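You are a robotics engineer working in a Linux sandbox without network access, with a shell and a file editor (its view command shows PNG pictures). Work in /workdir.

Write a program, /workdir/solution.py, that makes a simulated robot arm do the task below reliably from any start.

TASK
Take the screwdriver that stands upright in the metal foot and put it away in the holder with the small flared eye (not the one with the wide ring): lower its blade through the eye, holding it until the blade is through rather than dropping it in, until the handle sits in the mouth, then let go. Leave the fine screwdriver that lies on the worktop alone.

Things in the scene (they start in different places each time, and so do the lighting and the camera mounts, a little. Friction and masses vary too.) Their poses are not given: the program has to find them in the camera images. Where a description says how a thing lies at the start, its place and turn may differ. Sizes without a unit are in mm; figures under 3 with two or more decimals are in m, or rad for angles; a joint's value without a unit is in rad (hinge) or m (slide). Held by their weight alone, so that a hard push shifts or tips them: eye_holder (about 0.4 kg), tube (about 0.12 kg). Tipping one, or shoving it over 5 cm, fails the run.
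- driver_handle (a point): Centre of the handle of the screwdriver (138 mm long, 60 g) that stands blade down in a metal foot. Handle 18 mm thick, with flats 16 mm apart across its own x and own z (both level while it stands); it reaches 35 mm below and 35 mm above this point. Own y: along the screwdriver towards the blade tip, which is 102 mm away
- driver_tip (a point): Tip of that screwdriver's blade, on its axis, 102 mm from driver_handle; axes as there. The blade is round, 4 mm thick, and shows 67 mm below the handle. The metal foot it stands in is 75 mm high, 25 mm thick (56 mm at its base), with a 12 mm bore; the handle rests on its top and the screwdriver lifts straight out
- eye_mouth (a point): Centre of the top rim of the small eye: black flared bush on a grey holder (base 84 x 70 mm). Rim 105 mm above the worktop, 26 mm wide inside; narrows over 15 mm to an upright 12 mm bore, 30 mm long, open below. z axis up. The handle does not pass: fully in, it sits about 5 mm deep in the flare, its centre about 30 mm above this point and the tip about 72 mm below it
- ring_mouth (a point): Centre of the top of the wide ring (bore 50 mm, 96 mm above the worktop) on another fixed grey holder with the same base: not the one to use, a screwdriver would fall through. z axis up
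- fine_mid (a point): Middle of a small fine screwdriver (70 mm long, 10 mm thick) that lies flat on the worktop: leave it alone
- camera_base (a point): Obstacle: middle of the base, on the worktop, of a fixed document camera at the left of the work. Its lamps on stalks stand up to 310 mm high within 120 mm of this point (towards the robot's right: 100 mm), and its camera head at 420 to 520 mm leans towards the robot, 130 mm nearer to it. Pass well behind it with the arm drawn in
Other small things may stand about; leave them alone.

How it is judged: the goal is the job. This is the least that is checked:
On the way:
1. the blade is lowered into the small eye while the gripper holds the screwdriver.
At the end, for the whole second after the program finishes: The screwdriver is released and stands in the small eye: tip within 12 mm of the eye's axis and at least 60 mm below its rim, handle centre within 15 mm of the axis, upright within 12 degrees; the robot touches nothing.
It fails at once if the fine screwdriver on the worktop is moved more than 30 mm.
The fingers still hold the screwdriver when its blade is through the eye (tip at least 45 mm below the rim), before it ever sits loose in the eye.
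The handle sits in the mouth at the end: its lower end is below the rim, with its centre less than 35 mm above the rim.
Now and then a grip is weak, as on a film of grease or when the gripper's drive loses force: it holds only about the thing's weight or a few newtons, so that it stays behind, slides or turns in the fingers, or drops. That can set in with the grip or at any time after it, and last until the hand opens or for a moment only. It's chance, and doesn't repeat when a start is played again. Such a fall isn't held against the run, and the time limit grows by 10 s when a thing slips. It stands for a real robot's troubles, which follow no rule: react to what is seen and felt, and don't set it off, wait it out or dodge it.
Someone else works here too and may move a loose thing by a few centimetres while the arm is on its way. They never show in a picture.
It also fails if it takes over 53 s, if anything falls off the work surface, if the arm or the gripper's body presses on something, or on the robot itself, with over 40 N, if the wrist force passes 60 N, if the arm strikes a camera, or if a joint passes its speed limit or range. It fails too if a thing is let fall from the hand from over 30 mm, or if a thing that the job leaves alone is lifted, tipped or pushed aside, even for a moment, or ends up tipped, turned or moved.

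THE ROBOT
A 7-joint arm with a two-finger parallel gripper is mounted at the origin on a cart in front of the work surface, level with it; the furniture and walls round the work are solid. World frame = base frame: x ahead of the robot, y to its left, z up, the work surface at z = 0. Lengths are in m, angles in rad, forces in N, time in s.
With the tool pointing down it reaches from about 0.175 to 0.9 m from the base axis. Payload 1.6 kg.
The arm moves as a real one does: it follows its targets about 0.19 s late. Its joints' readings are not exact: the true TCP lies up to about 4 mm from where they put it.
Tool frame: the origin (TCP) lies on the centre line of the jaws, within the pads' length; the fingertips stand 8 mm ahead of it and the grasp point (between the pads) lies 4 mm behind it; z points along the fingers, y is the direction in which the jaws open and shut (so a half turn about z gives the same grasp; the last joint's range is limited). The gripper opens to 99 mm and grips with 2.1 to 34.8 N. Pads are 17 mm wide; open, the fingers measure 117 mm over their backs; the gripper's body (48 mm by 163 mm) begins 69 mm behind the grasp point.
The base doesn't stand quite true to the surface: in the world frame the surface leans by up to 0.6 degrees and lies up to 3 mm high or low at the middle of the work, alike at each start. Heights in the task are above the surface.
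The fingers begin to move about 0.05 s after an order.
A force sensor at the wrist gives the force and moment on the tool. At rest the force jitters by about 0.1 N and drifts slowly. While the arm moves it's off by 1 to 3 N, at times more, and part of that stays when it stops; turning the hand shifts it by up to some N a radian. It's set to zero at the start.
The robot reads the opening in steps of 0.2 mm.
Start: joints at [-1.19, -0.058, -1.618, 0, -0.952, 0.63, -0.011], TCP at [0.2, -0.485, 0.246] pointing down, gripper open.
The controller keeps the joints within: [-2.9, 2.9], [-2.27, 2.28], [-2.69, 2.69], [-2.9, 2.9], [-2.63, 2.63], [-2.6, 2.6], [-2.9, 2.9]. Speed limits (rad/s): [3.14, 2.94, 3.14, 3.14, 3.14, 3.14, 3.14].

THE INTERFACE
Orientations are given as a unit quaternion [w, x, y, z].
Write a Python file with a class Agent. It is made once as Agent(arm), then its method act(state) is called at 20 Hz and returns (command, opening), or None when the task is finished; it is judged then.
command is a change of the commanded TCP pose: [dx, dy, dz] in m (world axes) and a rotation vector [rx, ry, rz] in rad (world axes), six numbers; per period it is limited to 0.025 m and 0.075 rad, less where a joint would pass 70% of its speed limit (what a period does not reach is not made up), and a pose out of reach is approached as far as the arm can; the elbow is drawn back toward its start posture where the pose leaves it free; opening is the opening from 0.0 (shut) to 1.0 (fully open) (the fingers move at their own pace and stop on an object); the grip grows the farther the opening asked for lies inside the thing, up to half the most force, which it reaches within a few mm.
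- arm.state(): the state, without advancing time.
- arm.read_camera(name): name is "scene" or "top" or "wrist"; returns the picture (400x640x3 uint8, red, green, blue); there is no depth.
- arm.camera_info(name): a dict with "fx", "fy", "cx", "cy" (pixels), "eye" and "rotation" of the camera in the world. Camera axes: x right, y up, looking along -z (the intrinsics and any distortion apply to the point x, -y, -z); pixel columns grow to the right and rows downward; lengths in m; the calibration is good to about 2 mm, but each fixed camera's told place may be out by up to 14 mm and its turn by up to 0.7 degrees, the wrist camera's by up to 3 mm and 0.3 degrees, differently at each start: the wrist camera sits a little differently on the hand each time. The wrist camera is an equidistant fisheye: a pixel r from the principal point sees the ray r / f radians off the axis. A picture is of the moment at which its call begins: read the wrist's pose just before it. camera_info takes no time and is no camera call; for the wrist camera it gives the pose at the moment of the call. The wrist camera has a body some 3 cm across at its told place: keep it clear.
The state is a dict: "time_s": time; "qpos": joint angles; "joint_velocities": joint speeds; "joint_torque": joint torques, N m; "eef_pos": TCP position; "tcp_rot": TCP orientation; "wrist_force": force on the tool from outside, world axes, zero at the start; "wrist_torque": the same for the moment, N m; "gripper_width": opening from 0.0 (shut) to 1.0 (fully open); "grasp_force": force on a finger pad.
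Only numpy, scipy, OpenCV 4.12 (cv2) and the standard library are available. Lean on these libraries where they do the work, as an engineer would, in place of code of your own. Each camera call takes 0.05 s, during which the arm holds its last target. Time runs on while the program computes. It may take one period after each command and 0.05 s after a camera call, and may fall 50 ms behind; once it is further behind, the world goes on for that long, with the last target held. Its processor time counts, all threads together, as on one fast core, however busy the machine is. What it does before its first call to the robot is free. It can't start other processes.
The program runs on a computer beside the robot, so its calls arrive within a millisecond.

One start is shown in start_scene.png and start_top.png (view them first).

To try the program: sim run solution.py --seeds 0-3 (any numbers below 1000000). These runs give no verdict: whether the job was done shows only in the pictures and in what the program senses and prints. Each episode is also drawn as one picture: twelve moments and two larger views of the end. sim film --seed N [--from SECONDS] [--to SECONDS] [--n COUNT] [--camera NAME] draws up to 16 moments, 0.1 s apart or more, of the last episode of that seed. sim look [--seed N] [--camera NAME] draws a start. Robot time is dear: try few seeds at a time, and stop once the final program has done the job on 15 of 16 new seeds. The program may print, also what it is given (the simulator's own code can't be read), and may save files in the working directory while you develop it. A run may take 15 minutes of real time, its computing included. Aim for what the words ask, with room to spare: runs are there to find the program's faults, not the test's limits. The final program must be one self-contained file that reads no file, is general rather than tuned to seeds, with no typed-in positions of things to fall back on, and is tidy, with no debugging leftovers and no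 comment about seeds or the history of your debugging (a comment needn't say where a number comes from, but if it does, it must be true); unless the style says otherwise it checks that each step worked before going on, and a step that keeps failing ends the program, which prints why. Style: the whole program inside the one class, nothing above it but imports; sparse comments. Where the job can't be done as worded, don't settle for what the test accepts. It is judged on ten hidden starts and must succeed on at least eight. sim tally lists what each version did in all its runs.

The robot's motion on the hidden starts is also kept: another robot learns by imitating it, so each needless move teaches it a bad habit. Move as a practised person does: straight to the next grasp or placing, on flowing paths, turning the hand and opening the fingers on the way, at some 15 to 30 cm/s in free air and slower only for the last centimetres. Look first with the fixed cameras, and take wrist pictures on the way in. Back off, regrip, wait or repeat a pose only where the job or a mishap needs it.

```bash
cd /workdir; ls -la; sim --help; nproc; python3 -V
```

View /workdir/start_scene.png

View /workdir/start_top.png

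```text
total 772
drwxr-xr-x  3 agent agent   4096 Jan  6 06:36 .
drwxr-xr-x 23 root  root    4096 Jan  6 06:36 ..
drwxr-xr-x  2 agent agent   4096 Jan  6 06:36 pics
-rw-r--r--  1 agent agent 463041 Jan  1  1970 start_scene.png
-rw-r--r--  1 agent agent 310988 Jan  1  1970 start_top.png
usage: sim [-h] {run,look,film,tally} ...

positional arguments:
  {run,look,film,tally}

options:
  -h, --help            show this help message and exit
4
Python 3.13.15
```

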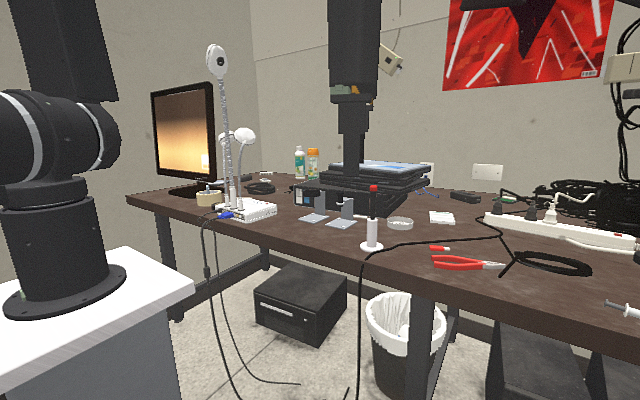

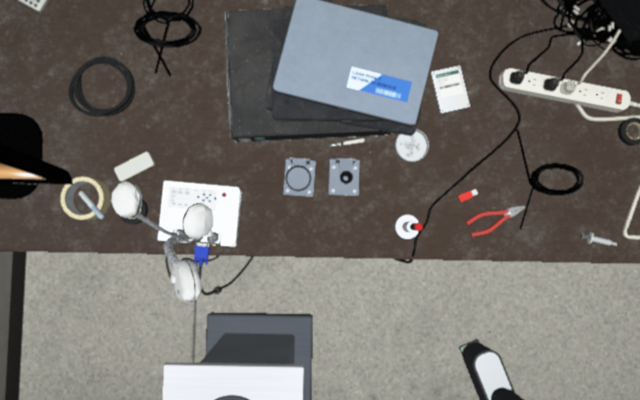

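```bash
cd /workdir; for c in run look film tally; do sim $c --help; done; ls pics; python3 -c "
import cv2
a=cv2.imread('start_scene.png');b=cv2.imread('start_top.png');print(a.shape)
cv2.imwrite('pics/z.png',np:=cv2.vconcat([cv2.resize(a[160:280,270:470],None,fx=5,fy=5,interpolation=cv2.INTER_CUBIC),cv2.resize(b[130:250,260:460],None,fx=5,fy=5,interpolation=cv2.INTER_CUBIC)]))"
```

View /workdir/pics/z.png

```text
usage: sim run [-h] [--seeds SEEDS] [--film] program

positional arguments:
  program

options:
  -h, --help     show this help message and exit
  --seeds SEEDS
  --film
usage: sim look [-h] [--seed SEED] [--camera CAMERA]

options:
  -h, --help       show this help message and exit
  --seed SEED
  --camera CAMERA
usage: sim film [-h] [--seed SEED] [--from START] [--to STOP] [--n N]
                [--camera CAMERA]

options:
  -h, --help       show this help message and exit
  --seed SEED
  --from START
  --to STOP
  --n N
  --camera CAMERA
usage: sim tally [-h] [program]

positional arguments:
  program

options:
  -h, --help  show this help message and exit
(400, 640, 3)
```

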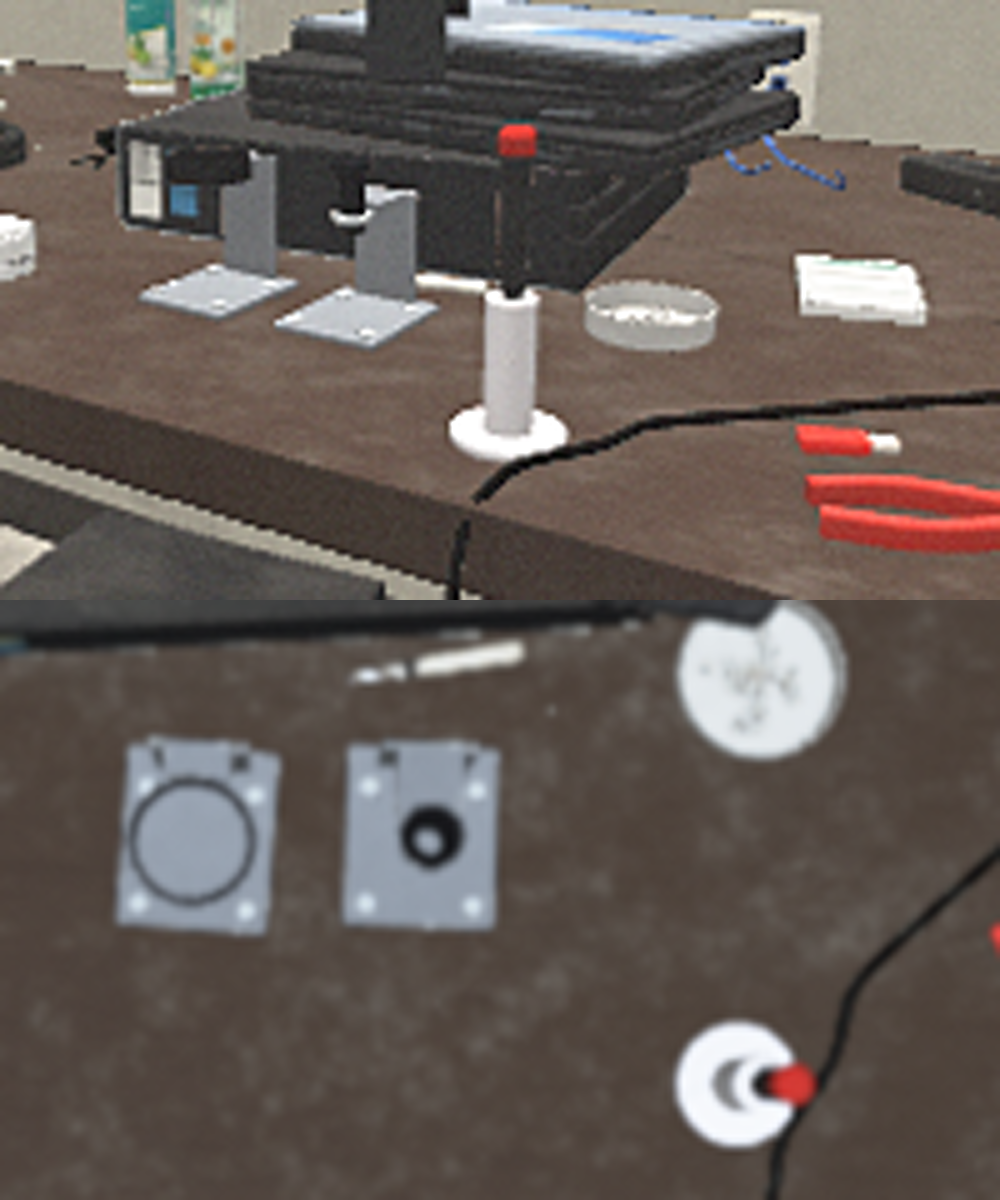

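```bash
cd /workdir; mkdir -p d; cat > probe.py <<'E'
import numpy as np, cv2, pickle, time
class Agent:
    def __init__(s, arm):
        s.arm=arm
    def act(s, st):
        d={'st':st}
        for c in ('top','scene','wrist'):
            d[c]=s.arm.read_camera(c); d[c+'_i']=s.arm.camera_info(c); print(c,d[c+'_i'])
        print(st)
        pickle.dump(d,open('d/p%d.pkl'%time.time_ns(),'wb'))
        return None
E
sim run probe.py --seeds 0-1; for s in 2 3 4 5 6 7 8 9; do sim look --seed $s --camera top; done; sim look --seed 0 --camera wrist; ls pics d
```

```text
seed 0: ran (1.45 s)
  peaks (forces smoothed over 0.04 s; joint_speed as a share of its limit): {'wrist_N': 0.01, 'joint_speed': 0.0}
  printed:
    top {'fx': 606.6677825221357, 'fy': 606.6677825221357, 'cx': 324.2891289246751, 'cy': 188.1003695169542, 'eye': array([ 0.5000564 , -0.16225038,  1.40649675]), 'rotation': array([-0.70582271, -0.01765733,  0.01921553,  0.70790768])}
    scene {'fx': 271.02873338301185, 'fy': 271.02873338301185, 'cx': 317.69359406013126, 'cy': 195.63063562721297, 'eye': array([-0.12280005, -0.67804024,  0.26733637]), 'rotation': array([ 0.68471951,  0.56427594, -0.27864538, -0.36757123])}
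    wrist {'fx': 309.70691628693146, 'fy': 309.70691628693146, 'cx': 320.2377934720462, 'cy': 205.16632114138199, 'eye': array([ 0.20980805, -0.56993661,  0.38863324]), 'rotation': array([-0.19177759,  0.02962386, -0.15015475,  0.96943145])}
    {'time_s': 0.0, 'qpos': array([-1.19030815e+00, -5.75963233e-02, -1.61847017e+00,  6.82398703e-05,
           -9.51950005e-01,  6.29781224e-01, -1.12818022e-02]), 'joint_velocities': array([-0.00316544, -0.00133359, -0.00215812, -0.00010389,  0.00182921,
            0.00575705,  0.00077895]), 'joint_torque': array([-9.49024818e-02, -2.05840540e+01,  2.10776023e+01, -5.74184579e-01,
            1.46854169e+00,  9.17492295e-03,  1.90204132e-02]), 'eef_pos': array([ 0.20035134, -0.48483696,  0.246044  ]), 'tcp_rot': array([-3.98281572e-04,  5.55956068e-01,  8.31211521e-01,  3.14305096e-04]), 'wrist_force': array([0., 0., 0.]), 'wrist_torque': array([-0.00251195, -0.00162482, -0.00377837]), 'grasp_force': 0.0, 'gripper_width': 0.999455205811138}
seed 1: ran (1.45 s)
  peaks (forces smoothed over 0.04 s; joint_speed as a share of its limit): {'wrist_N': 0.01, 'joint_speed': 0.0}
  printed:
    top {'fx': 606.6677825221357, 'fy': 606.6677825221357, 'cx': 324.2891289246751, 'cy': 188.1003695169542, 'eye': array([ 0.49000194, -0.16993597,  1.39561255]), 'rotation': array([-0.70028437, -0.00917741,  0.01083731,  0.71372272])}
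    scene {'fx': 271.02873338301185, 'fy': 271.02873338301185, 'cx': 317.69359406013126, 'cy': 195.63063562721297, 'eye': array([-0.10313907, -0.6573254 ,  0.26243038]), 'rotation': array([ 0.69126597,  0.55867562, -0.28740784, -0.35697289])}
    wrist {'fx': 309.70691628693146, 'fy': 309.70691628693146, 'cx': 320.2377934720462, 'cy': 205.16632114138199, 'eye': array([ 0.20980596, -0.56993735,  0.38863533]), 'rotation': array([-0.19177759,  0.02962386, -0.15015475,  0.96943145])}
    {'time_s': 0.0, 'qpos': array([-1.19029649e+00, -5.75856305e-02, -1.61848645e+00,  5.66260647e-05,
           -9.51946709e-01,  6.29812086e-01, -1.13048640e-02]), 'joint_velocities': array([-2.66702587e-03, -6.77888063e-05,  4.34468765e-03,  2.84471662e-03,
            2.25704958e-03,  3.16987990e-03,  1.75543856e-03]), 'joint_torque': array([-9.21249102e-02, -2.05633862e+01,  2.10875381e+01, -5.49581910e-01,
            1.48695228e+00,  1.71127949e-02,  1.86968115e-02]), 'eef_pos': array([ 0.20034736, -0.48482297,  0.24602987]), 'tcp_rot': array([-4.24052575e-04,  5.55941677e-01,  8.31221130e-01,  3.24930509e-04]), 'wrist_force': array([0., 0., 0.]), 'wrist_torque': array([ 0.00372853, -0.00853072,  0.0025239 ]), 'grasp_force': 0.0, 'gripper_width': 0.999455205811138}
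2 run
picture: /workdir/pics/look_1.png
picture: /workdir/pics/look_2.png
picture: /workdir/pics/look_3.png
picture: /workdir/pics/look_4.png
picture: /workdir/pics/look_5.png
picture: /workdir/pics/look_6.png
picture: /workdir/pics/look_7.png
picture: /workdir/pics/look_8.png
picture: /workdir/pics/look_9.png
d:
p1799217447162043086.pkl
p1799217447253833734.pkl

pics:
look_1.png
look_2.png
look_3.png
look_4.png
look_5.png
look_6.png
look_7.png
look_8.png
look_9.png
z.png
```

```bash
cd /workdir; python3 -c "
import cv2,numpy as np
im=[cv2.imread(f'pics/look_{i}.png') for i in range(1,9)];print(im[0].shape)
im=[cv2.resize(a[80:300,160:500],None,fx=2,fy=2,interpolation=cv2.INTER_CUBIC) for a in im]
cv2.imwrite('pics/z.png',cv2.vconcat([cv2.hconcat(im[i:i+2]) for i in range(0,8,2)]))"
```

View /workdir/pics/z.png

View /workdir/pics/look_9.png

```text
(400, 640, 3)
```

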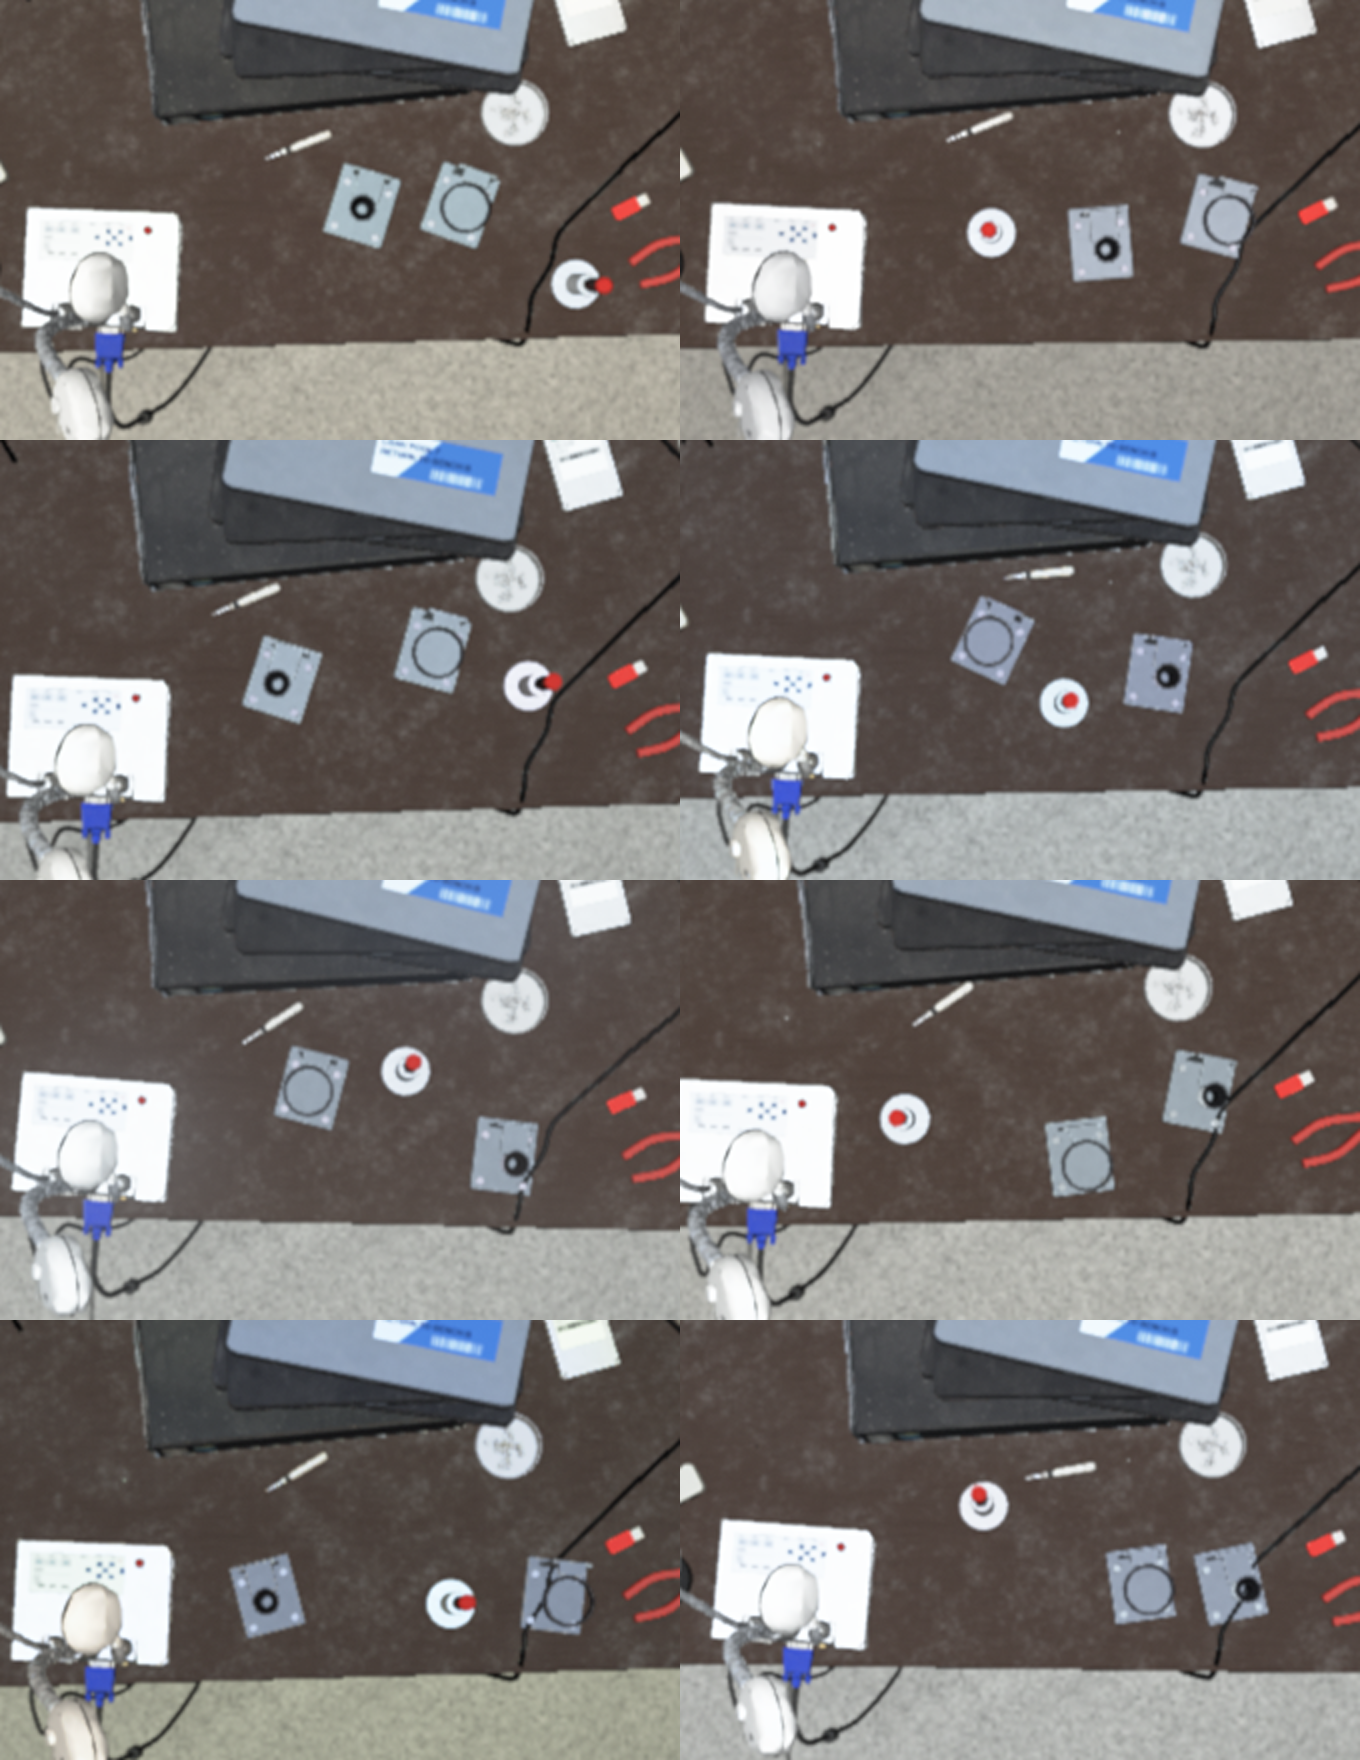

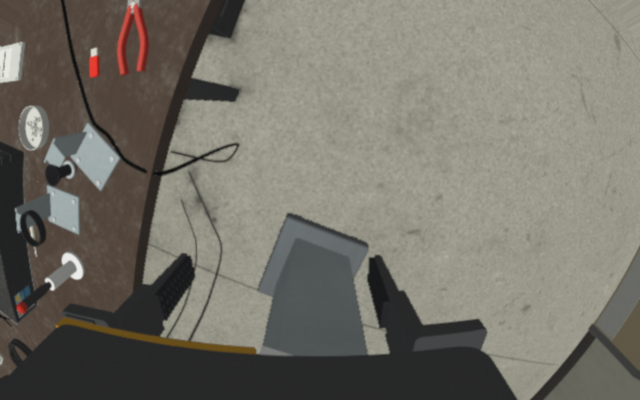

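```bash
cd /workdir; mkdir -p tops; for s in $(seq 10 45); do p=$(sim look --seed $s --camera top | awk '{print $2}'); mv $p tops/$s.png; done; for i in 1 2 3 4 5 6 7 8; do mv pics/look_$i.png tops/$((i+1)).png; done
python3 -c "
import cv2,numpy as np,pickle,glob
from scipy.spatial.transform import Rotation as R
im=[cv2.imread(f'tops/{i}.png')[90:290,170:490] for i in range(10,46)]
cv2.imwrite('pics/z.png',cv2.vconcat([cv2.hconcat(im[i:i+4]) for i in range(0,36,4)]))
d=pickle.load(open(sorted(glob.glob('d/p*'))[0],'rb'))
q=lambda a:R.from_quat(a,scalar_first=True)
T=q(d['st']['tcp_rot']);print(T.inv().apply(d['wrist_i']['eye']-d['st']['eef_pos']),(T.inv()*q(d['wrist_i']['rotation'])).as_matrix())
i=d['top_i']
for uv in [(200,215),(198,220),(280,140),(460,260),(350,135),(330,255)]:
  r=q(i['rotation']).apply([(uv[0]-i['cx'])/i['fx'],-(uv[1]-i['cy'])/i['fy'],-1]);print(uv,i['eye']-r*i['eye'][2]/r[2])
"
```

View /workdir/pics/z.png

```text
[-0.08212425 -0.02374993 -0.14269473] [[ 1.22302342e-03 -9.53473304e-01 -3.01474979e-01]
 [-9.99999248e-01 -1.13939431e-03 -4.53239745e-04]
 [ 8.86531208e-05  3.01475307e-01 -9.53473980e-01]]
(200, 215) [0.47308672 0.11309427 0.        ]
(198, 220) [0.46170006 0.11783731 0.        ]
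(280, 140) [ 0.64237638 -0.0735788   0.        ]
(460, 260) [ 0.35854659 -0.48181308  0.        ]
(350, 135) [ 0.65090415 -0.23523398  0.        ]
(330, 255) [ 0.37571631 -0.18376558  0.        ]
```

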